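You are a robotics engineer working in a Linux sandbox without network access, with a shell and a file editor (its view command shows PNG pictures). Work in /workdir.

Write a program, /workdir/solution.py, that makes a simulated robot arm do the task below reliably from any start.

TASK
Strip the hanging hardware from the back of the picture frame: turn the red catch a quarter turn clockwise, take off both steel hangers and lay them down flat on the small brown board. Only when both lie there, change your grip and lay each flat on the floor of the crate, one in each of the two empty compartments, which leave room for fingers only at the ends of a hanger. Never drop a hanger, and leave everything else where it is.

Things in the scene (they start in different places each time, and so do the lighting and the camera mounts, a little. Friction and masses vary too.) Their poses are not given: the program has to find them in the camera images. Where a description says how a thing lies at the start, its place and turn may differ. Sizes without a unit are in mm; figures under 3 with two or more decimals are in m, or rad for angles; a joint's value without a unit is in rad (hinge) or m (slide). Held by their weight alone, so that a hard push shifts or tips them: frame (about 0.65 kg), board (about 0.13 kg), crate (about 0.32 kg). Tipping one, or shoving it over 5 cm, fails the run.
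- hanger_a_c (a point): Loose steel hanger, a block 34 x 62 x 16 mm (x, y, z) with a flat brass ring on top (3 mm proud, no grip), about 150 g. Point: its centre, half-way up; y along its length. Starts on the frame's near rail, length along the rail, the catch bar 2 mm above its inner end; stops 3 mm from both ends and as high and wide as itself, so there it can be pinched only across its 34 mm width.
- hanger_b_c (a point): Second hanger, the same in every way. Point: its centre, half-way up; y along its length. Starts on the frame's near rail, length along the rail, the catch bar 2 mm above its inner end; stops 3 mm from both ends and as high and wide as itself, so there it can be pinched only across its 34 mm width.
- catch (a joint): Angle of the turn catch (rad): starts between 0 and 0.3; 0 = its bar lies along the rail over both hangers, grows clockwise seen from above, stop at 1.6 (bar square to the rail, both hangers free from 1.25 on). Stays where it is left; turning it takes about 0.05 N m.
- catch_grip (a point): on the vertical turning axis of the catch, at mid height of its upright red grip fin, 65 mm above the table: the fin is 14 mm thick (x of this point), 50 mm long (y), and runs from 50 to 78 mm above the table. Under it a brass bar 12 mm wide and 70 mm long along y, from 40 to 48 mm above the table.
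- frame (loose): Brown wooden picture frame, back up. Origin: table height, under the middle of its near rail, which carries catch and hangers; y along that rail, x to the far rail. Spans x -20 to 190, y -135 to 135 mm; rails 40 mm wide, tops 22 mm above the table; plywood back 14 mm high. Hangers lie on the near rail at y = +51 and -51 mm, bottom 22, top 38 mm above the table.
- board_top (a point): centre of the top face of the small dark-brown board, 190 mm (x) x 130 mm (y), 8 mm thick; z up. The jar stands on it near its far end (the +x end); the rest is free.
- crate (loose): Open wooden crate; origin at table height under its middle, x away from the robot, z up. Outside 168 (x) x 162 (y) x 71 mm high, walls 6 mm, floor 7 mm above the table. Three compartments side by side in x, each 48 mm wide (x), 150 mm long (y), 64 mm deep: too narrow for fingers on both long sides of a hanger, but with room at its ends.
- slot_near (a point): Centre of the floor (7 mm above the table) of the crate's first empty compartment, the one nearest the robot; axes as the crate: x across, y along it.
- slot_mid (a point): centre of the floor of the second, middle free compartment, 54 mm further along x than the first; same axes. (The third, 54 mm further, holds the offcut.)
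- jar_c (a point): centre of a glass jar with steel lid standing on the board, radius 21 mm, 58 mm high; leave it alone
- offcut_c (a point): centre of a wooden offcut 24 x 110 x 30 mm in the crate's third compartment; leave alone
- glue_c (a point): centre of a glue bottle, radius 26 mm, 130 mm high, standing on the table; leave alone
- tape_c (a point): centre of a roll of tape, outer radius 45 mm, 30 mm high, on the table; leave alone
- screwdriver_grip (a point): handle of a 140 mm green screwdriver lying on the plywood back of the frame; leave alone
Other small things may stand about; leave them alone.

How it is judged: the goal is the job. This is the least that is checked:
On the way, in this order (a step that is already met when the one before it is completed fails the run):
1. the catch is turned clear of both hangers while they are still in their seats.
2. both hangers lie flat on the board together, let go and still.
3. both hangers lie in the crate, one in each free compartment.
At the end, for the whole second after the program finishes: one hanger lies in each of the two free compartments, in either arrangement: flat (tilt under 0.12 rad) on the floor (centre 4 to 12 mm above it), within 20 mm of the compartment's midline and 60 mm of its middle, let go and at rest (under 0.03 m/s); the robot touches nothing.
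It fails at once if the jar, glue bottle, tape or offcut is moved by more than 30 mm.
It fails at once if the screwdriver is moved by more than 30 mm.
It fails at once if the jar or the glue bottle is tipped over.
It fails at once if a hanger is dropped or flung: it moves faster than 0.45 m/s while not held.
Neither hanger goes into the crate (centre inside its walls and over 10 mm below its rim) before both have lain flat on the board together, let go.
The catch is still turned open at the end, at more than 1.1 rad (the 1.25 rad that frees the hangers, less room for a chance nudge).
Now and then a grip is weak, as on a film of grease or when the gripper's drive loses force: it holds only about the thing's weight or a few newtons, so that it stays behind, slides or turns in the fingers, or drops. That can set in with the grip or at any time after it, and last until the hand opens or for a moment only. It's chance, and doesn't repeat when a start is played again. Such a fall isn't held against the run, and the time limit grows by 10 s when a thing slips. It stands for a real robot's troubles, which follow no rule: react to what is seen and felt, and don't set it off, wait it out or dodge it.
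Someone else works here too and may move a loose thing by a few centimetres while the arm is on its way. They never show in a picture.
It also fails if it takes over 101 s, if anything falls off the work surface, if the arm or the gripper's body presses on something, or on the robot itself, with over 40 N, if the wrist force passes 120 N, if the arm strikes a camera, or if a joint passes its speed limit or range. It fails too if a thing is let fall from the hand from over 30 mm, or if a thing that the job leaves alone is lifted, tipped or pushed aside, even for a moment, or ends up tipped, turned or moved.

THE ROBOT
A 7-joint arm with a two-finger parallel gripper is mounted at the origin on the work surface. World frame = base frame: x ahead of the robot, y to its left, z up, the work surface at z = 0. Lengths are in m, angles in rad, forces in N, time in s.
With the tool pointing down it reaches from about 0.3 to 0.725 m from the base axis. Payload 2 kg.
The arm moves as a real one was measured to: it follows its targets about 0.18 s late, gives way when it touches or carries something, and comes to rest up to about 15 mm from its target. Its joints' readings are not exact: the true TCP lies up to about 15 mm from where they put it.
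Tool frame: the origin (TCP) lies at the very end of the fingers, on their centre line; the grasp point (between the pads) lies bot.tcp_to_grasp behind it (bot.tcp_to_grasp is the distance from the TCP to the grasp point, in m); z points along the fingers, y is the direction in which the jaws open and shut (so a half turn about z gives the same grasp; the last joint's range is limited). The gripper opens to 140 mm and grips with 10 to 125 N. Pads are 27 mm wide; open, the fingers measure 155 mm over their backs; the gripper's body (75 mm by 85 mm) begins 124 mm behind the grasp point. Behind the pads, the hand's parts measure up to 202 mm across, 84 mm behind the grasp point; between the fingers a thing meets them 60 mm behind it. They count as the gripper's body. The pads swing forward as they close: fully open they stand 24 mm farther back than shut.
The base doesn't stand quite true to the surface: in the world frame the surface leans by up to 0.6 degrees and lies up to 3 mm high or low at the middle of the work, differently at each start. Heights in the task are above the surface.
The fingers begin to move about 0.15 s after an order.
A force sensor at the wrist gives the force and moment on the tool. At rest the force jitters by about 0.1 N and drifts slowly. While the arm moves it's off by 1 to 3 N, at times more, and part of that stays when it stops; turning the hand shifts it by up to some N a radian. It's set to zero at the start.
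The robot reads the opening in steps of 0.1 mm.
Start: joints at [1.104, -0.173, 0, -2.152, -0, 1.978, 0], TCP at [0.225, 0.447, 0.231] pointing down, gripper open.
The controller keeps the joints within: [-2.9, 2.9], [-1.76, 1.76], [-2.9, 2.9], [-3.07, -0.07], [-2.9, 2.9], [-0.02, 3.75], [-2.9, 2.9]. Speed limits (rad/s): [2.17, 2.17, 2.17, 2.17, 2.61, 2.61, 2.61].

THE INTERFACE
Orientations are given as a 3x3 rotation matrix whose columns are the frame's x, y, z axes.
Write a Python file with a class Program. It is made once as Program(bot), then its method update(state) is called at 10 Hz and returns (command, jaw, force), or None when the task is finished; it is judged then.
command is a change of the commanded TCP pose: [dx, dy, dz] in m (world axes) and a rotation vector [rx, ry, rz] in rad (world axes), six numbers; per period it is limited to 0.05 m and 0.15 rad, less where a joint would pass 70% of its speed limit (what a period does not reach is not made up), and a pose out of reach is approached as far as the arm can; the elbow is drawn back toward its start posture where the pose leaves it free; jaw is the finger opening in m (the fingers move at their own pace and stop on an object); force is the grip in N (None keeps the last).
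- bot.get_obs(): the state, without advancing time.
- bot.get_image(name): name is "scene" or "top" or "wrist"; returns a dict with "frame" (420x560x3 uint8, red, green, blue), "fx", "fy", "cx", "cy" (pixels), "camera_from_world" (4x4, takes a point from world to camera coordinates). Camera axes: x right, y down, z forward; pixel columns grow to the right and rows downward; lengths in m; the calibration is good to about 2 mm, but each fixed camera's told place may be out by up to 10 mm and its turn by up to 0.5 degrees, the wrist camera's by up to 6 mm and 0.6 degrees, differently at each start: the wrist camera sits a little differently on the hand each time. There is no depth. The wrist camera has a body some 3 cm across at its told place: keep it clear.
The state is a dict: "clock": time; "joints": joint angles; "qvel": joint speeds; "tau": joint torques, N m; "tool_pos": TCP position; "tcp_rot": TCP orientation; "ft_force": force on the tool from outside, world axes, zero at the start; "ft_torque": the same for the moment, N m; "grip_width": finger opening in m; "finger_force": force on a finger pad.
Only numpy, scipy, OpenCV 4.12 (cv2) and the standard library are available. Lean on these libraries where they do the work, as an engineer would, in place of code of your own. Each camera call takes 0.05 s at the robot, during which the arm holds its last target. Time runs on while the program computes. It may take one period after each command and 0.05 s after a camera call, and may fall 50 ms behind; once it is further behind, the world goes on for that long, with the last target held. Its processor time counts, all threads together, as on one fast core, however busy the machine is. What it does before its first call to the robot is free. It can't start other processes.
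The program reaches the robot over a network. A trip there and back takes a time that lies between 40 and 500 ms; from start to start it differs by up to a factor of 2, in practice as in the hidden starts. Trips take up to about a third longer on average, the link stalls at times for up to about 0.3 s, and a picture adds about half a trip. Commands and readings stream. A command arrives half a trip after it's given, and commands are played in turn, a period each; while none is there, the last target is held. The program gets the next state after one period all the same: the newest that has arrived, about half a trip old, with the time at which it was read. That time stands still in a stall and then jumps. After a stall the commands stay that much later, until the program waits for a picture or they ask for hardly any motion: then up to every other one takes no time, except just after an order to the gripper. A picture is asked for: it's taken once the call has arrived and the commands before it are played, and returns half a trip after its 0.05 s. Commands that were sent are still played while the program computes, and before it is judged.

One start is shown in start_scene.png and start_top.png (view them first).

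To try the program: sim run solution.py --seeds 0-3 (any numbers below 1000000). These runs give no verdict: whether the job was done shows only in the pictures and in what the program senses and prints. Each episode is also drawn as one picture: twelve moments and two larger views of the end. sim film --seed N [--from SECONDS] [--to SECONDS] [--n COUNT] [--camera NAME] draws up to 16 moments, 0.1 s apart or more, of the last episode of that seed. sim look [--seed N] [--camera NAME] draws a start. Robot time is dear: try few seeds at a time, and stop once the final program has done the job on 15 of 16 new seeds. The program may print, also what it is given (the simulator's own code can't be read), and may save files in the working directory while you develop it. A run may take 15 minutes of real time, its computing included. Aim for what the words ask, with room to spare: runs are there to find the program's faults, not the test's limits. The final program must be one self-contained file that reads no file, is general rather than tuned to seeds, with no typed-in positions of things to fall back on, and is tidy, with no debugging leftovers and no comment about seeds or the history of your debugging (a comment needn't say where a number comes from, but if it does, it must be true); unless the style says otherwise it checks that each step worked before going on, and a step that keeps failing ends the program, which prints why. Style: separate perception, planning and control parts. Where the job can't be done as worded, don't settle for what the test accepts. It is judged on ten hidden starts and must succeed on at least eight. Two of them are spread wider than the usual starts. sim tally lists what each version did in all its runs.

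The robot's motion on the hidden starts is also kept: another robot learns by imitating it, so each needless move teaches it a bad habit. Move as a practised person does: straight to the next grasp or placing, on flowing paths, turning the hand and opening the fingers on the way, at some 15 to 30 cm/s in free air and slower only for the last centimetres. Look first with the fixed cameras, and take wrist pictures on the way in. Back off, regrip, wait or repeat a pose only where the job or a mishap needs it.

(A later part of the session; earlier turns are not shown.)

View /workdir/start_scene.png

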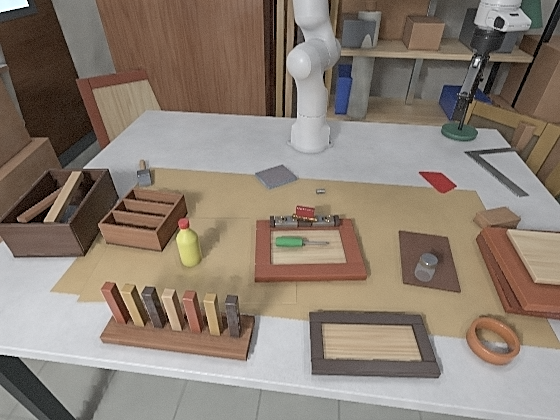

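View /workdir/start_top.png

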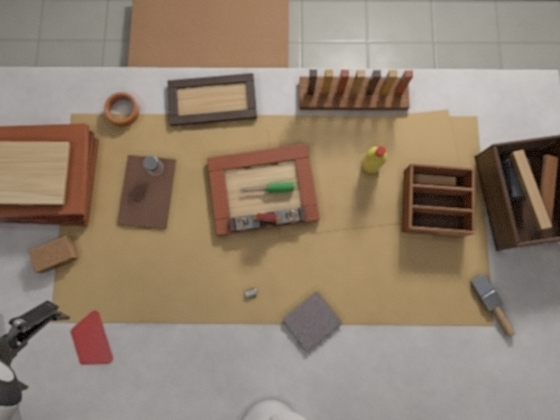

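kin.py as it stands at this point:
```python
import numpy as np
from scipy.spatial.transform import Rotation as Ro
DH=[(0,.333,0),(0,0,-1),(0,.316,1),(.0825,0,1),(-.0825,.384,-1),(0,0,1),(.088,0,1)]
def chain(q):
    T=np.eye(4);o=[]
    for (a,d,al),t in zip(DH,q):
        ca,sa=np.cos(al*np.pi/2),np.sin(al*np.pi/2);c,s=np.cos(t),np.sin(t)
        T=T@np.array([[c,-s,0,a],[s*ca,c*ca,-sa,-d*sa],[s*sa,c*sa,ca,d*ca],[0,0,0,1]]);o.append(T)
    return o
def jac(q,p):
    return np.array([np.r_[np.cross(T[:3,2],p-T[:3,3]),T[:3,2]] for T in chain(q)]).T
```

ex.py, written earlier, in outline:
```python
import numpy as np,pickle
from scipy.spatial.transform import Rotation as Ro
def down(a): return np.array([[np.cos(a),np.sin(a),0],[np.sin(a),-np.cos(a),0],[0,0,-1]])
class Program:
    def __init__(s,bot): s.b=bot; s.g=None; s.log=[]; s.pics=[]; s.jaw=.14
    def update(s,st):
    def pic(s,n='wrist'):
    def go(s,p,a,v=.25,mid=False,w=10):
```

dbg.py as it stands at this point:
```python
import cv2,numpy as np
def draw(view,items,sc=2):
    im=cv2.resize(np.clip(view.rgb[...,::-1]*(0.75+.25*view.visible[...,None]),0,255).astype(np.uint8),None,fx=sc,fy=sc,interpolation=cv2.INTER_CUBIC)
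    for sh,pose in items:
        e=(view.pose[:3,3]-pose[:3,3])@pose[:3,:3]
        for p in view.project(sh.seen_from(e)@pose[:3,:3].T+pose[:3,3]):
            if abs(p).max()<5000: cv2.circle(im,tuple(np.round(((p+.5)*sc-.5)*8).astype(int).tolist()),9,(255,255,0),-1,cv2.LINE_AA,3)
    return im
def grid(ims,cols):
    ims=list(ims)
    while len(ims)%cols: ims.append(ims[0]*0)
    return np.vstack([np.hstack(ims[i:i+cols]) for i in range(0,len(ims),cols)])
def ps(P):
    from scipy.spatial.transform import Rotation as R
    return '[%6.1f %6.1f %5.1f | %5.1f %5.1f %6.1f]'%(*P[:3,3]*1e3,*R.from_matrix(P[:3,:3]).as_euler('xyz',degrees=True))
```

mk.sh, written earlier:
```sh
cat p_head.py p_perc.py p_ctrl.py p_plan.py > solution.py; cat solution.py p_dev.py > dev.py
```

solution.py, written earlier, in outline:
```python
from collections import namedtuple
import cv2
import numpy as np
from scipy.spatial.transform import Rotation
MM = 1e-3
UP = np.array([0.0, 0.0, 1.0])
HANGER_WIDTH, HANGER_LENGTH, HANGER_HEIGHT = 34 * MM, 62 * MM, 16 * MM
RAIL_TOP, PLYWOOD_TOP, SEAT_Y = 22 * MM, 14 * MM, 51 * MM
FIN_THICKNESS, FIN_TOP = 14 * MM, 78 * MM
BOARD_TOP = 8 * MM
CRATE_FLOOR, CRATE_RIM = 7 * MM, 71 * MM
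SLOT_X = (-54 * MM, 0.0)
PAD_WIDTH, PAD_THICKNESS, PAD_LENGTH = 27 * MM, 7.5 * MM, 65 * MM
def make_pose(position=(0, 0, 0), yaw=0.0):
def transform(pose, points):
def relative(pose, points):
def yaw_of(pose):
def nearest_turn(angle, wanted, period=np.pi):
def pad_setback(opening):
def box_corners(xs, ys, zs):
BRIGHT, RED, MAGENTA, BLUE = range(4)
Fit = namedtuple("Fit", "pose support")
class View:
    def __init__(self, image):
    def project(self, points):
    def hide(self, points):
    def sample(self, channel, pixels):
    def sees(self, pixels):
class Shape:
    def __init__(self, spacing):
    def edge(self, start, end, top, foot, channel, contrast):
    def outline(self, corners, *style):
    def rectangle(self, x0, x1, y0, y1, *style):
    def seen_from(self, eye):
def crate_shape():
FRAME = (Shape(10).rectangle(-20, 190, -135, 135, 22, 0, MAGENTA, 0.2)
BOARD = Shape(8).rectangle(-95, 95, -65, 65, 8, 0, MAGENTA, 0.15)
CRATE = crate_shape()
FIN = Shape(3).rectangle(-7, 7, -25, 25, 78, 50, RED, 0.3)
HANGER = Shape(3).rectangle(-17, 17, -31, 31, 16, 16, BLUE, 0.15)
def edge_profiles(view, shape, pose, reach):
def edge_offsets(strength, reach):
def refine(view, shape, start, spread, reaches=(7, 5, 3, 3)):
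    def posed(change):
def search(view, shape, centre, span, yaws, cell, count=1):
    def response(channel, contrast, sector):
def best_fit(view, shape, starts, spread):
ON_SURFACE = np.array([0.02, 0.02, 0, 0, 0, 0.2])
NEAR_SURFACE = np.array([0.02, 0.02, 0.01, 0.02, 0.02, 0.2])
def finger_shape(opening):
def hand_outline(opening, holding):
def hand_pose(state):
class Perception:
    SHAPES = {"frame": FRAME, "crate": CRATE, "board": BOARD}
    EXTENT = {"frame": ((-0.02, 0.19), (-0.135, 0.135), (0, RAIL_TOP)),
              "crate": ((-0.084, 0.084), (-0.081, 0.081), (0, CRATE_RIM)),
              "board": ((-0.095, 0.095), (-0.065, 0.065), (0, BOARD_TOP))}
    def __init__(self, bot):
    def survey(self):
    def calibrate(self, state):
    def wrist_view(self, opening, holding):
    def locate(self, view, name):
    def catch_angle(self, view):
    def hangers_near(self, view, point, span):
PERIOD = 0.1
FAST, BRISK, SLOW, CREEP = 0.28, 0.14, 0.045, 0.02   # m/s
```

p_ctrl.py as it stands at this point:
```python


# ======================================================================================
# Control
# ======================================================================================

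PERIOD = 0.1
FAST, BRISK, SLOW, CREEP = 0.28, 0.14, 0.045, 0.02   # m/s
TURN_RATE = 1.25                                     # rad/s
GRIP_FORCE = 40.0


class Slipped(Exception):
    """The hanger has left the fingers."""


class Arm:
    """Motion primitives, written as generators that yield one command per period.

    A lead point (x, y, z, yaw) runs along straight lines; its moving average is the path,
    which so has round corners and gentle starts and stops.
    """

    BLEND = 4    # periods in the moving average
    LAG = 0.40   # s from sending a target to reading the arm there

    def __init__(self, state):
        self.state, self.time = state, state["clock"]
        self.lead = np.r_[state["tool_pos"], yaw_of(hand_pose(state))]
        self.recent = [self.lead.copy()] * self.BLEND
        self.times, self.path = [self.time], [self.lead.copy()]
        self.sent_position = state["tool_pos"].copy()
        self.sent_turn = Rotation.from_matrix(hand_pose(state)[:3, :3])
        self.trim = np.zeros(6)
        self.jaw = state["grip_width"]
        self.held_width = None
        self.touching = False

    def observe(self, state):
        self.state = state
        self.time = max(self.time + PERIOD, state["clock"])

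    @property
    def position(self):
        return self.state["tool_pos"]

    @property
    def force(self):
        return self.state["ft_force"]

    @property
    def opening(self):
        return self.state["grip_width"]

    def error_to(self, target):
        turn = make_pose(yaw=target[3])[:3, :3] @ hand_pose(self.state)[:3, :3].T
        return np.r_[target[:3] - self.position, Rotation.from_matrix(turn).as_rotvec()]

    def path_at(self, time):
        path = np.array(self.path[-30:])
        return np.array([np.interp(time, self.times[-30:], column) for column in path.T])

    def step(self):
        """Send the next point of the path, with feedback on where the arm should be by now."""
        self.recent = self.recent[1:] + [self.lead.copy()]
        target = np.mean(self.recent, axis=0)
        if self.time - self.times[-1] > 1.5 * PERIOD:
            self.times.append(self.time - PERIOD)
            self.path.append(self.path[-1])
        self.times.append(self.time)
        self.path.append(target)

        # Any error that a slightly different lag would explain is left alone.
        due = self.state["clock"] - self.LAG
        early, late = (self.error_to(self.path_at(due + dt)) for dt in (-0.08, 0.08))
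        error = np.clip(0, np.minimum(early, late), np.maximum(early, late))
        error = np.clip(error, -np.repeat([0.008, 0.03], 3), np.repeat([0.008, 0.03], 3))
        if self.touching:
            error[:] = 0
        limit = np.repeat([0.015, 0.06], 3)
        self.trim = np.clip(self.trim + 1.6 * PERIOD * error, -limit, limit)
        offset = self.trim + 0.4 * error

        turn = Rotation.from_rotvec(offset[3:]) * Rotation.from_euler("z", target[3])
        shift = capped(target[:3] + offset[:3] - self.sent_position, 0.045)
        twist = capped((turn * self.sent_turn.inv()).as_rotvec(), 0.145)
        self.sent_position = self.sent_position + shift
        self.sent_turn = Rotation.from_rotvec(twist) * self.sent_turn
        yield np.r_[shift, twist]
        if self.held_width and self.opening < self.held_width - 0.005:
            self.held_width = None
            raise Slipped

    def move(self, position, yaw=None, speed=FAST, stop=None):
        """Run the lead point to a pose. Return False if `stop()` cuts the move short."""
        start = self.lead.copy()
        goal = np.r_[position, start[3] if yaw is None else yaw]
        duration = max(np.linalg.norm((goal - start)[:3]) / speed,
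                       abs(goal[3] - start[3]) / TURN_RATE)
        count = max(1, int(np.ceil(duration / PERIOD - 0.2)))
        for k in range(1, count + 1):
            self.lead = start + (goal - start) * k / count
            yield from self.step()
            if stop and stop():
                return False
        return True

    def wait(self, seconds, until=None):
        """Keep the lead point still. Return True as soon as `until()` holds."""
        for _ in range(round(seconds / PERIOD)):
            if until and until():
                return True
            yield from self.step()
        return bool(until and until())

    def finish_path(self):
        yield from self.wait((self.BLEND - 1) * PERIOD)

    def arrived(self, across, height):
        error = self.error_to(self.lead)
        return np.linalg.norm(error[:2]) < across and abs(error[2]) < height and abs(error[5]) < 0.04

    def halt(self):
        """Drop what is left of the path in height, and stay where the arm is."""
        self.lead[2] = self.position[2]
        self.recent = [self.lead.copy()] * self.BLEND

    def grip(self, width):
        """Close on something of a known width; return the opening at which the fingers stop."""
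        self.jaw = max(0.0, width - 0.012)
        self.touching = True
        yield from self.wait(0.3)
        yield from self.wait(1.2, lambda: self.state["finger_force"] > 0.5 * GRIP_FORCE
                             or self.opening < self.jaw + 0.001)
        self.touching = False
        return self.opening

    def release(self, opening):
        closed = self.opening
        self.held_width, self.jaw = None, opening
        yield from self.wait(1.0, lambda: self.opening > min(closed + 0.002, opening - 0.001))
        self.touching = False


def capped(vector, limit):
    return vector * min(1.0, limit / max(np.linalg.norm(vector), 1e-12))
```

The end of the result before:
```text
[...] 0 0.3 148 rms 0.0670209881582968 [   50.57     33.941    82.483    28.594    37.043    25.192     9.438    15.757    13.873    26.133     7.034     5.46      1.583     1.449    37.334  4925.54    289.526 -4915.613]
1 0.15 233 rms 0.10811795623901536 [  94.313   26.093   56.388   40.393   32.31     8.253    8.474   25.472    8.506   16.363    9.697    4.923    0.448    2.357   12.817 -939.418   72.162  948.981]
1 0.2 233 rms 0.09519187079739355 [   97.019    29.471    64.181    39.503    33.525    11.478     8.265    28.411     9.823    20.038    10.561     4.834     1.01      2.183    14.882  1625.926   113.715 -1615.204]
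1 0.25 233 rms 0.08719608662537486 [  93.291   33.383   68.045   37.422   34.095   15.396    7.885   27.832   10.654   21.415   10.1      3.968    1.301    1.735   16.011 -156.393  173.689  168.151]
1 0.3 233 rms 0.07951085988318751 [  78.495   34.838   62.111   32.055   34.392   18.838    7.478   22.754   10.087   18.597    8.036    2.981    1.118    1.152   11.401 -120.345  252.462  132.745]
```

```bash
cd /workdir; cat > ns.py <<'E'
import pickle,numpy as np
from kin import *
np.set_printoptions(precision=3,suppress=True,linewidth=200)
X=np.eye(4);X[2,3]=.3509
def ikstep(q,p,R,q0,g,w):
    for it in range(3):
        T=chain(q)[-1]@X;J=jac(q,T[:3,3]);e=np.r_[p-T[:3,3],Ro.from_matrix(R@np.diag([1,-1,-1])@T[:3,:3].T).as_rotvec()]
        Ji=np.linalg.pinv(J);q=q+Ji@e+(np.eye(7)-Ji@J)@(w*(q0-q))*(g if it==0 else 0)
    return q
if __name__=='__main__':
  log=pickle.load(open('d/run1.pk','rb'))[0][:400];M=np.array([l[0]['joints'] for l in log])
  for w in ([1]*7,[0,1,1,1,1,1,0],[0,0,1,0,0,0,0],[0,1,1,1,0,0,0],[0,1,1,1,1,1,1]):
    for g in(.03,.06,.1,.2):
        q=M[0].copy();Q=[]
        for l in log: q=ikstep(q,l[3],l[4],M[0],g,np.array(w));Q.append(q)
        print(w,g,np.sqrt(((np.array(Q)[:-4]-M[4:])**2).mean(0)))
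E
python3 ns.py; which gcc cc
```

```text
[1, 1, 1, 1, 1, 1, 1] 0.03 [0.465 0.046 0.47  0.033 0.135 0.03  0.106]
[1, 1, 1, 1, 1, 1, 1] 0.06 [0.436 0.043 0.439 0.033 0.122 0.029 0.098]
[1, 1, 1, 1, 1, 1, 1] 0.1 [0.426 0.042 0.429 0.033 0.115 0.029 0.094]
[1, 1, 1, 1, 1, 1, 1] 0.2 [0.422 0.042 0.424 0.033 0.111 0.028 0.091]
[0, 1, 1, 1, 1, 1, 0] 0.03 [0.143 0.032 0.143 0.033 0.036 0.027 0.057]
[0, 1, 1, 1, 1, 1, 0] 0.06 [0.025 0.031 0.023 0.033 0.022 0.027 0.053]
[0, 1, 1, 1, 1, 1, 0] 0.1 [0.063 0.032 0.061 0.033 0.026 0.028 0.054]
[0, 1, 1, 1, 1, 1, 0] 0.2 [0.134 0.032 0.133 0.033 0.039 0.028 0.059]
[0, 0, 1, 0, 0, 0, 0] 0.03 [0.16  0.032 0.161 0.033 0.041 0.027 0.058]
[0, 0, 1, 0, 0, 0, 0] 0.06 [0.041 0.031 0.041 0.033 0.023 0.027 0.053]
[0, 0, 1, 0, 0, 0, 0] 0.1 [0.048 0.031 0.045 0.033 0.021 0.027 0.052]
[0, 0, 1, 0, 0, 0, 0] 0.2 [0.123 0.032 0.121 0.033 0.034 0.028 0.057]
[0, 1, 1, 1, 0, 0, 0] 0.03 [0.155 0.032 0.155 0.033 0.039 0.027 0.058]
[0, 1, 1, 1, 0, 0, 0] 0.06 [0.034 0.031 0.033 0.033 0.022 0.027 0.053]
[0, 1, 1, 1, 0, 0, 0] 0.1 [0.053 0.032 0.051 0.033 0.023 0.028 0.053]
[0, 1, 1, 1, 0, 0, 0] 0.2 [0.127 0.032 0.125 0.033 0.036 0.028 0.058]
[0, 1, 1, 1, 1, 1, 1] 0.03 [0.19  0.032 0.192 0.033 0.038 0.027 0.058]
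[0, 1, 1, 1, 1, 1, 1] 0.06 [0.113 0.031 0.116 0.033 0.039 0.027 0.056]
[0, 1, 1, 1, 1, 1, 1] 0.1 [0.11  0.031 0.113 0.033 0.047 0.027 0.059]
[0, 1, 1, 1, 1, 1, 1] 0.2 [0.15  0.031 0.151 0.033 0.06  0.027 0.064]
which: no gcc in (/usr/local/sbin:/usr/local/bin:/usr/sbin:/usr/bin:/sbin:/bin)
which: no cc in (/usr/local/sbin:/usr/local/bin:/usr/sbin:/usr/bin:/sbin:/bin)
```

```bash
cd /workdir; cat > dyn.py <<'E'
import pickle,numpy as np
from kin import *
from ns import ikstep,X
from scipy.optimize import least_squares
L=[(4.97,(.0039,.002,-.0476),(.7,.7,.009)),(.647,(-.003,-.029,.0035),(.008,.028,.026)),(3.23,(.0275,.039,-.0665),(.037,.036,.011)),(3.59,(-.053,.104,.027),(.026,.02,.028)),(1.226,(-.012,.041,-.038),(.036,.029,.0086)),(1.667,(.06,-.014,-.0105),(.002,.004,.005)),(2.0,(0,0,.14),(.025,.025,.006))]
def mass(q):
    Ts=chain(q);M=np.zeros((7,7));Z=np.array([T[:3,2] for T in Ts]);O=np.array([T[:3,3] for T in Ts])
    for i,(m,c,I) in enumerate(L):
        p=Ts[i][:3,:3]@c+O[i];Jv=np.cross(Z,p-O);Jw=Z.copy();Jv[i+1:]=0;Jw[i+1:]=0;R=Ts[i][:3,:3]
        M+=m*Jv@Jv.T+Jw@R@np.diag(I)@R.T@Jw.T
    return M
W=np.array([0,1,1,1,1,1,0]);dt=.02
def advance(P,q,v,qc,M,J):
    # P: (n,params)
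    kq,dq,f=P[:,:7],P[:,7:14],P[:,14:21];I=np.eye(7)
    A=J[:3].T@J[:3];B=J[3:].T@J[3:]
    K=kq[:,None]*I+P[:,21,None,None]*A+P[:,22,None,None]*B;D=dq[:,None]*I+P[:,23,None,None]*A+P[:,24,None,None]*B
    Mm=M+P[:,25,None,None]*I;H=Mm/dt+D+K*dt*.5
    b=np.einsum('nij,nj->ni',Mm,v)/dt+np.einsum('nij,nj->ni',K,qc-q);u=v.copy()
    for it in range(4):
        u=np.linalg.solve(H+(f/np.sqrt(u*u+1e-7+(1e-3,1e-4,1e-6,0)[it]))[:,None]*I,b[...,None])[...,0]
    return q+u*dt,u
def prep(run,t0,t1):
    log=[l for l in pickle.load(open('d/run%s.pk'%run,'rb'))[0]];Mq=np.array([l[0]['joints'] for l in log]);tm=np.array([l[0]['clock'] for l in log])
    q=Mq[0].copy();T=[-1];Q=[q]
    for l in log:
        if l[1]-T[-1]>.15:T.append(l[1]-.1);Q.append(q)
        q=ikstep(q,l[3],l[4],Mq[0],.065,W);T.append(l[1]);Q.append(q)
    ts=np.arange(t0,min(t1,tm[-1]),dt);qm=np.array([np.interp(ts,tm,Mq[:,j]) for j in range(7)]).T
    Ms=[];Js=[]
    for i,q in enumerate(qm):
        if i%4==0:m=mass(q);J=jac(q,(chain(q)[-1]@X)[:3,3])
        Ms.append(m);Js.append(J)
    ok=[k for k in range(len(log)) if t0+.3<tm[k]<ts[-1]-.1 and max(np.linalg.norm(l[0]['ft_force']) for l in log[max(0,k-5):k+1])<4]
    return ts,np.array(T),np.array(Q),qm,Ms,Js,tm[ok],Mq[ok]
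def simul(P,d,r):
    ts,T,Q,qm,Ms,Js,tm,Mq=d;n=len(P);q=np.tile(qm[0],(n,1));v=q*0;out=[]
    QC=np.array([[np.interp(ts-P[i,26+r],T,Q[:,j]) for j in range(7)] for i in range(n)]).transpose(2,0,1)
    for i in range(len(ts)):
        out.append(q);q,v=advance(P,q,v,QC[i],Ms[i],Js[i])
    out=np.array(out);u=(tm-ts[0])/dt;i=u.astype(int);w=(u-i)[:,None,None];e=out[i]*(1-w)+out[i+1]*w-Mq[:,None]
    return (np.einsum('kij,knj->nki',np.array(Js)[i],e)*[1e3,1e3,1e3,200,200,100])
if __name__=='__main__':
  np.set_printoptions(precision=3,suppress=True,linewidth=200)
  ds=[prep(0,0,37),prep(1,0,56)]
  x0=np.log([50,30,55,35,35,15,10, 6,6,6,5,2,1.5,1, .7,.7,.7,.9,.7,.4,.3, 150,5,40,1,.1,.25,.25])
  def R(Xs):
    P=np.exp(Xs);return np.concatenate([simul(P,d,r).reshape(len(P),-1) for r,d in enumerate(ds)]+[(Xs-x0)*3],1)
  def jacf(x):
    r=R(np.vstack([x,x+np.eye(len(x))*.02]));return ((r[1:]-r[0])/.02).T
  f=least_squares(lambda x:R(x[None])[0],x0,jacf,loss='soft_l1',f_scale=1.5,max_nfev=18,verbose=1)
  P=np.exp(f.x);print(P[:21].reshape(3,7),P[21:],P[14:21]/P[:7]);np.save('P.npy',P)
  for r,d in enumerate(ds):print(np.median(abs(simul(P[None],d,r)[0]),0),np.std(simul(P[None],d,r)[0],0))
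E
time python3 dyn.py
```

```text
The maximum number of function evaluations is exceeded.
Function evaluations 18, initial cost 1.8655e+04, final cost 6.7434e+03, first-order optimality 1.29e+02.
[[271.975  50.748 670.5     2.373  88.558  64.468   6.746]
 [ 34.682  10.026  82.45    2.94    3.074   8.577   1.019]
 [  2.054   1.046   4.616   0.856   3.473   1.32    0.395]] [268.623   7.468  20.866   1.23    0.081   0.269   0.269] [0.008 0.021 0.007 0.361 0.039 0.02  0.059]
[1.07  1.026 1.724 0.901 0.536 0.485] [1.495 1.529 1.932 0.954 0.809 1.456]
[1.169 1.302 2.352 0.588 0.517 0.612] [2.249 9.477 3.835 0.845 0.78  2.095]

real	0m16.258s
user	0m20.750s
sys	0m0.147s
```

```bash
cd /workdir; python3 - <<'E'
s=open('dyn.py').read()
s=s.replace("def advance(P,q,v,qc,M,J):","def advance(P,q,v,qc,M,J,F=0):").replace("K,qc-q);u","K,qc-q)+J[2]*F;u")
s=s.replace("    return ts,np.array(T)","    Fs=np.interp(ts,tm,[-1.5*(l[0]['finger_force']>20 and l[0]['grip_width']>.02 and l[0]['ft_force'][2]<1) for l in log])\n    return Fs,ts,np.array(T)").replace("    ts,T,Q,qm","    Fs,ts,T,Q,qm").replace("Ms[i],Js[i])","Ms[i],Js[i],Fs[i])")
s=s.replace("prep(1,0,56)]","prep(1,0,56),prep('x',0,37)]").replace(".25,.25])",".25,.25,.25])").replace("*3],1)","*12],1)").replace("max_nfev=18","max_nfev=40")
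open('dyn.py','w').write(s)
import pickle,numpy as np
from ex import down
log,_=pickle.load(open('d/ex.pk','rb'));t=0;o=[]
for st,p,a,j in log:
    t=max(t+.1,st['clock']);o.append((st,t,None,p,down(a)@np.diag([1,-1,-1])))
pickle.dump((o,),open('d/runx.pk','wb'))
E
python3 - <<'E'
import pickle
for r in '01x':
    log=pickle.load(open('/workdir/d/run%s.pk'%r,'rb'))[0];print([round(l[1]-l[0]['clock'],2) for l in log[::12]])
E
time python3 dyn.py
```

```text
[0.1, 0.0, 0.02, 0.0, 0.0, 0.02, 0.01, 0.0, 0.02, 0.01, 0.0, 0.0, 0.01, 0.01, 0.01, 0.01, 0.0, 0.0, 0.02, 0.0, 0.01, 0.01, 0.01, 0.01, 0.01, 0.01, 0.01, 0.01, 0.0, 0.02]
[0.1, 0.0, 0.0, 0.0, 0.0, 0.02, 0.0, 0.01, 0.01, 0.0, 0.0, 0.0, 0.01, 0.0, 0.01, 0.0, 0.01, 0.0, 0.02, 0.19, 0.0, 0.15, 0.0, 0.0, 0.0, 0.0, 0.0, 0.0, 0.01, 0.0, 0.0, 0.0, 0.0, 0.0, 0.0, 0.01, 0.0, 0.0, 0.01, 0.0, 0.0, 0.0, 0.0, 0.0, 0.0]
[0.1, 0.15, 0.0, 0.0, 0.0, 0.0, 0.01, 0.0, 0.01, 0.01, 0.0, 0.0, 0.0, 0.01, 0.01, 0.0, 0.06, 0.0, 0.0, 0.0, 0.01, 0.0, 0.0, 0.0, 0.0, 0.0]
`ftol` termination condition is satisfied.
Function evaluations 31, initial cost 2.3814e+04, final cost 8.6638e+03, first-order optimality 5.95e-01.
[[239.571  42.483 491.525  13.446  91.844  62.477   6.717]
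 [ 34.953   7.842  58.654   5.802   1.927   8.005   1.027]
 [  1.706   1.091   4.01    0.961   3.649   1.441   0.425]] [242.949   8.188  18.575   1.388   0.091   0.263   0.263   0.228] [0.007 0.026 0.008 0.072 0.04  0.023 0.063]
[0.952 1.178 1.012 0.941 0.541 0.442] [1.364 1.624 1.716 1.014 0.745 1.494]
[0.938 1.334 1.485 0.634 0.483 0.579] [2.005 9.45  3.564 0.921 0.655 2.123]
[0.963 1.216 1.049 0.456 0.691 0.45 ] [3.116 9.154 1.362 0.816 0.792 2.948]

real	0m38.845s
user	0m45.802s
sys	0m0.160s
```

```bash
cd /workdir; python3 - <<'E'
s=open('p_ctrl.py').read()
s=s.replace('''class Slipped(Exception):''','''# The arm's links as (a, d, alpha), and its stiffness and friction as fitted to logged moves.
LINKS = [(0, 0.333, 0), (0, 0, -90), (0, 0.316, 90), (0.0825, 0, 90),
         (-0.0825, 0.384, -90), (0, 0, 90), (0.088, 0, 90)]
JOINT_STIFFNESS = np.diag([240, 42, 490, 13, 92, 62, 6.7])
TOOL_STIFFNESS = np.diag([240, 240, 240, 8, 8, 8])
JOINT_FRICTION = np.array([1.7, 1.1, 4.0, 0.96, 3.6, 1.4, 0.42])
ELBOW_PULL = 0.65 * np.array([0, 1, 1, 1, 1, 1, 0])   # 1/s, toward the start posture
HANGER_WEIGHT = 1.5


def jacobian(joints, tcp):
    link, columns = np.eye(4), []
    for (a, d, alpha), angle in zip(LINKS, joints):
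        twist = make_pose((a, 0, 0))
        twist[1:3, 1:3] = make_pose(yaw=np.radians(alpha))[:2, :2]
        link = link @ twist @ make_pose((0, 0, d), angle)
        columns.append(np.r_[np.cross(link[:3, 2], tcp - link[:3, 3]), link[:3, 2]])
    return np.array(columns).T


class Slipped(Exception):''')
s=s.replace('''    LAG = 0.40   # s from sending a target to reading the arm there
''','''    LAG = 0.40   # s from sending a target to reading the arm there
    LEAD=0.1;KI=1.6;KP=0.4;FF=1.0;EPS=0.004;WIN=0.08;TF=0.0
''')
s=s.replace("        self.trim = np.zeros(6)\n","        self.trim = np.zeros(6)\n        self.rest_posture = state[\"joints\"].copy()\n        self.sliding = np.zeros(7)\n")
s=s.replace('''    def step(self):''','''    def give(self, velocity):
        """How far the arm will stay behind its target for joint friction and load."""
        joints = self.state["joints"]
        jac = jacobian(joints, self.position)
        drift = ELBOW_PULL * (self.rest_posture - joints)
        rates = drift + np.linalg.pinv(jac) @ (velocity - jac @ drift)
        self.sliding = np.clip(self.sliding + rates * PERIOD / self.EPS, -1, 1)
        torque = self.FF * JOINT_FRICTION * self.sliding + jac[2] * HANGER_WEIGHT * bool(self.held_width)
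        return jac @ np.linalg.solve(JOINT_STIFFNESS + jac.T @ TOOL_STIFFNESS @ jac, torque)

    def step(self):''')
s=s.replace("        if self.time - self.times[-1] >","        velocity = np.insert(target - self.path[-1], 3, [0, 0]) / PERIOD\n        if self.time - self.times[-1] >")
s=s.replace("(-0.08, 0.08)","(-self.WIN, self.WIN)").replace("1.6 * PERIOD","self.KI * PERIOD").replace("self.trim + 0.4 * error","self.trim + self.KP * error + self.LEAD * velocity + self.give(velocity + self.TF * error)")
open('p_ctrl.py','w').write(s)
E
sh mk.sh; cat > sur.py <<'E'
import os;os.environ['OMP_NUM_THREADS']=os.environ['OPENBLAS_NUM_THREADS']='1'
import numpy as np,solution as S
from dyn import *
P0=np.load('P.npy')
def episode(par,delay,fs,pts,verbose=False):
    for k,v in par.items():setattr(S.Arm,k,v)
    P=P0[None].copy();P[0,14:21]*=fs
    q0=np.array([1.104,-.173,0,-2.152,0,1.978,0]);q=q0[None].copy();v=q*0;t=0;qc=q0.copy();T=[-1,0];Q=[q0,q0]
    def state():
        A=chain(q[0])[-1]@X;return dict(clock=t,joints=q[0].copy(),tool_pos=A[:3,3],tcp_rot=A[:3,:3],grip_width=1,ft_force=np.zeros(3))
    arm=S.Arm(state());ev=[];mode=[None]
    def job():
        for i,(x,y,yaw,z) in enumerate(pts):
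            mode[0]=None
            yield from arm.move([x+.003,y-.003,.1],yaw);yield from arm.finish_path();yield from arm.wait(.2);yield 'pic'
            mode[0]=('down',x,y,z)
            yield from arm.move([x,y,.085],speed=.14);yield from arm.move([x,y,z+.012],speed=.14);yield from arm.move([x,y,z],speed=.045)
            yield from arm.wait(.7);mode[0]=('hold',x,y,z);arm.touching=True;yield from arm.wait(.4);arm.touching=False;arm.held_width=.03 if i%2==0 else None
            mode[0]=('up',x,y,z)
            yield from arm.move([x,y,.1],speed=.14)
    g=job();R=[]
    while 1:
        st=state();arm.observe(st);c=next(g,None)
        if c is None:break
        n=5
        if isinstance(c,str):n=13
        else:
            qc=ikstep(qc,arm.sent_position,arm.sent_turn.as_matrix(),q0,.065,W)
            if t-T[-1]>.15:T.append(t-.1);Q.append(Q[-1])
            T.append(t+1e-6);Q.append(qc)
        m=mode[0]
        if m and st['tool_pos'][2]<.075:
            e=arm.error_to(arm.lead);R.append((m[0],*(st['tool_pos']-m[1:])*1e3,*np.degrees(e[3:])))
        M=mass(q[0]);J=jac(q[0],st['tool_pos']);Qa=np.array(Q[-12:])
        for i in range(n):
            q,v=advance(P,q,v,np.array([np.interp(t-delay,T[-12:],Qa[:,j]) for j in range(7)])[None],M,J,-1.5*bool(arm.held_width));t+=dt
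    k=np.array([r[0] for r in R]);A=np.array([r[1:] for r in R]);lat=np.hypot(A[:,0],A[:,1]);rms=lambda a:np.sqrt(np.mean(a**2))
    return np.array([rms(lat[k=='down']),rms(lat[k=='hold']),rms(A[k=='hold',2]),rms(lat[k=='up']),rms(A[k=='hold',3:]),lat.max(),A[:,2].min()])
A=[(.46,-.1,1.4,.058),(.47,-.05,1.4,.026),(.57,.27,1.55,.013),(.45,-.15,1.4,.026),(.52,.27,1.55,.013),(.52,.27,0,.011),(.44,-.4,.07,.011),(.57,.27,0,.011),(.49,-.4,.07,.011)]
B=[(.55,.07,1.75,.058),(.56,.02,1.75,.026),(.56,-.43,1.5,.013),(.54,.12,1.75,.026),(.5,-.43,1.5,.013),(.5,-.43,-.1,.011),(.40,.33,.2,.011),(.56,-.43,-.1,.011),(.45,.34,.2,.011)]
def ev(par): return np.mean([episode(par,.22,1.15,A),episode(par,.29,.85,B),episode(par,.26,1,A)],0)
def cost(r): return r[0]+1.5*r[1]+1.5*r[2]+r[3]+r[4]+.3*r[5]-.5*r[6]
if __name__=='__main__':
    from multiprocessing import Pool
    np.set_printoptions(precision=2,suppress=True)
    b=dict(LEAD=0.,KI=1.6,KP=.4,FF=0,EPS=.004,WIN=.08,TF=0,LAG=.4,BLEND=4)
    with Pool(4) as p:
        print('old',ev(b));b.update(FF=1);best=cost(ev(b));print('ff',ev(b))
        for rnd in range(2):
          for k,vs in dict(LEAD=[0,.05,.1,.15],LAG=[.3,.35,.4,.45],KI=[.6,1,1.5,2.2],KP=[0,.2,.4,.7],FF=[.6,.8,1,1.15],EPS=[.001,.003,.007,.015],TF=[0,.5,1.5,3],WIN=[.03,.06,.1,.15],BLEND=[3,4,5,6]).items():
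            rs=p.map(ev,[{**b,k:v} for v in vs]);cs=[cost(r) for r in rs];i=np.argmin(cs)
            if k!='BLEND':b[k]=vs[i]
            print(k,vs,np.array(cs),rs[i],flush=True)
    print(b)
E
time python3 sur.py
```

```text
old [ 3.02  2.9   1.98  3.04  0.34  7.01 -2.18]
ff [ 2.82  2.44  3.29  2.16  0.3   8.25 -5.95]
LEAD [0, 0.05, 0.1, 0.15] [19.31 19.   20.89 25.57] [ 3.5   2.67  2.28  2.28  0.32 11.31 -4.16]
LAG [0.3, 0.35, 0.4, 0.45] [21.51 21.07 19.   18.42] [ 4.37  2.66  1.82  2.4   0.33 12.85 -1.48]
KI [0.6, 1, 1.5, 2.2] [18.31 19.87 18.76 19.  ] [ 3.98  2.55  1.78  3.07  0.24  9.73 -3.18]
KP [0, 0.2, 0.4, 0.7] [26.38 21.14 18.31 16.85] [ 3.56  2.51  1.44  3.17  0.25  8.64 -2.69]
FF [0.6, 0.8, 1, 1.15] [14.18 15.01 16.85 19.12] [ 2.7   2.26  1.65  2.41  0.16  7.07 -1.83]
EPS [0.001, 0.003, 0.007, 0.015] [13.69 14.12 14.35 14.76] [ 2.67  2.24  1.56  2.43  0.17  7.08 -1.2 ]
TF [0, 0.5, 1.5, 3] [13.69 13.54 13.79 14.16] [ 2.76  2.24  1.61  2.35  0.16  6.2  -1.26]
WIN [0.03, 0.06, 0.1, 0.15] [17.96 15.18 12.2  10.46] [ 2.04  1.6   1.14  1.5   0.15  4.68 -2.52]
BLEND [3, 4, 5, 6] [10.48 10.46 10.33  9.98] [ 1.75  1.52  1.22  1.4   0.12  4.61 -2.46]
LEAD [0, 0.05, 0.1, 0.15] [ 9.04 10.46 13.25 18.48] [ 1.66  1.23  1.13  1.21  0.15  3.98 -2.54]
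LAG [0.3, 0.35, 0.4, 0.45] [9.23 8.75 8.59 9.04] [ 1.6   1.19  1.11  1.15  0.15  3.16 -2.57]
KI [0.6, 1, 1.5, 2.2] [ 8.59  9.7  11.17 13.42] [ 1.6   1.19  1.11  1.15  0.15  3.16 -2.57]
KP [0, 0.2, 0.4, 0.7] [11.18  9.78  8.99  8.59] [ 1.6   1.19  1.11  1.15  0.15  3.16 -2.57]
FF [0.6, 0.8, 1, 1.15] [ 8.59  9.6  12.99 16.81] [ 1.6   1.19  1.11  1.15  0.15  3.16 -2.57]
EPS [0.001, 0.003, 0.007, 0.015] [ 8.59  9.16  9.34 10.05] [ 1.6   1.19  1.11  1.15  0.15  3.16 -2.57]
TF [0, 0.5, 1.5, 3] [8.94 8.59 8.35 8.35] [ 1.67  1.19  0.96  1.16  0.15  2.98 -2.52]
WIN [0.03, 0.06, 0.1, 0.15] [11.82  9.92  8.67  8.35] [ 1.67  1.19  0.96  1.16  0.15  2.98 -2.52]
BLEND [3, 4, 5, 6] [8.57 8.35 8.16 7.84] [ 1.51  1.04  0.96  1.06  0.14  3.23 -2.33]
{'LEAD': 0, 'KI': 0.6, 'KP': 0.7, 'FF': 0.6, 'EPS': 0.001, 'WIN': 0.15, 'TF': 3, 'LAG': 0.4, 'BLEND': 4}

real	1m26.343s
user	4m37.890s
sys	0m0.245s
```

```bash
cd /workdir; python3 - <<'E'
s=open('p_ctrl.py').read()
s=s.replace("    LEAD=0.1;KI=1.6;KP=0.4;FF=1.0;EPS=0.004;WIN=0.08;TF=0.0\n","").replace("BLEND = 4","BLEND = 5").replace("self.WIN","0.15").replace("self.KI","0.6").replace("self.KP * error + self.LEAD * velocity","0.6 * error").replace("self.TF","1.5").replace("self.EPS","0.001").replace("self.FF *","0.6 *")
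open('p_ctrl.py','w').write(s)
E
sh mk.sh; cat > t4.py <<'E'
import pickle;from solution import *;from dbg import *
np.set_printoptions(precision=2,suppress=True,linewidth=200)
log,pics,views=pickle.load(open('d/run1.pk','rb'))
for n,sl in((5,np.s_[330:345,160:176]),(5,np.s_[215:235,340:356]),(2,np.s_[200:220,82:98])):
    f=pics[views[n][0]]['frame'].astype(float)[sl];print(f.mean(0).T.round())
ims=[]
for n,sl in((5,np.s_[160:330,150:380]),(2,np.s_[110:280,160:390]),(1,np.s_[0:170,100:330])):
    v=View(pics[views[n][0]]);ims+=[v.rgb[sl][...,::-1]]+[np.dstack([c]*3)[sl] for c in(v.channels[MAGENTA]*250+110,v.channels[BLUE]*200+200)]
cv2.imwrite('m.png',cv2.resize(grid(ims,3).clip(0,255).astype(np.uint8),None,fx=2.7,fy=2.7,interpolation=cv2.INTER_NEAREST))
E
python3 t4.py
```

View /workdir/m.png

```text
[[168. 167. 164. 162. 155. 153. 155. 155. 146. 121. 114. 117. 116. 117. 118. 118.]
 [145. 144. 142. 139. 133. 131. 134. 133. 124.  99.  92.  94.  93.  94.  95.  95.]
 [111. 110. 108. 106. 100.  99. 103. 105.  99.  78.  76.  81.  83.  85.  86.  86.]]
[[110. 109. 111. 109. 110. 110. 110. 110. 109. 108. 107. 115. 130. 140. 142. 143.]
 [ 84.  84.  85.  84.  85.  84.  85.  84.  84.  83.  83.  92. 108. 118. 121. 122.]
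 [ 74.  74.  75.  74.  75.  74.  74.  73.  72.  69.  66.  71.  83.  90.  90.  90.]]
[[169. 161. 147. 135. 131. 130. 132. 131. 130. 130. 130. 129. 130. 130. 131. 130.]
 [145. 135. 121. 108. 103. 102. 104. 103. 102. 102. 102. 102. 102. 102. 103. 103.]
 [115. 110.  99.  91.  89.  90.  92.  91.  91.  90.  90.  90.  91.  91.  92.  92.]]
```

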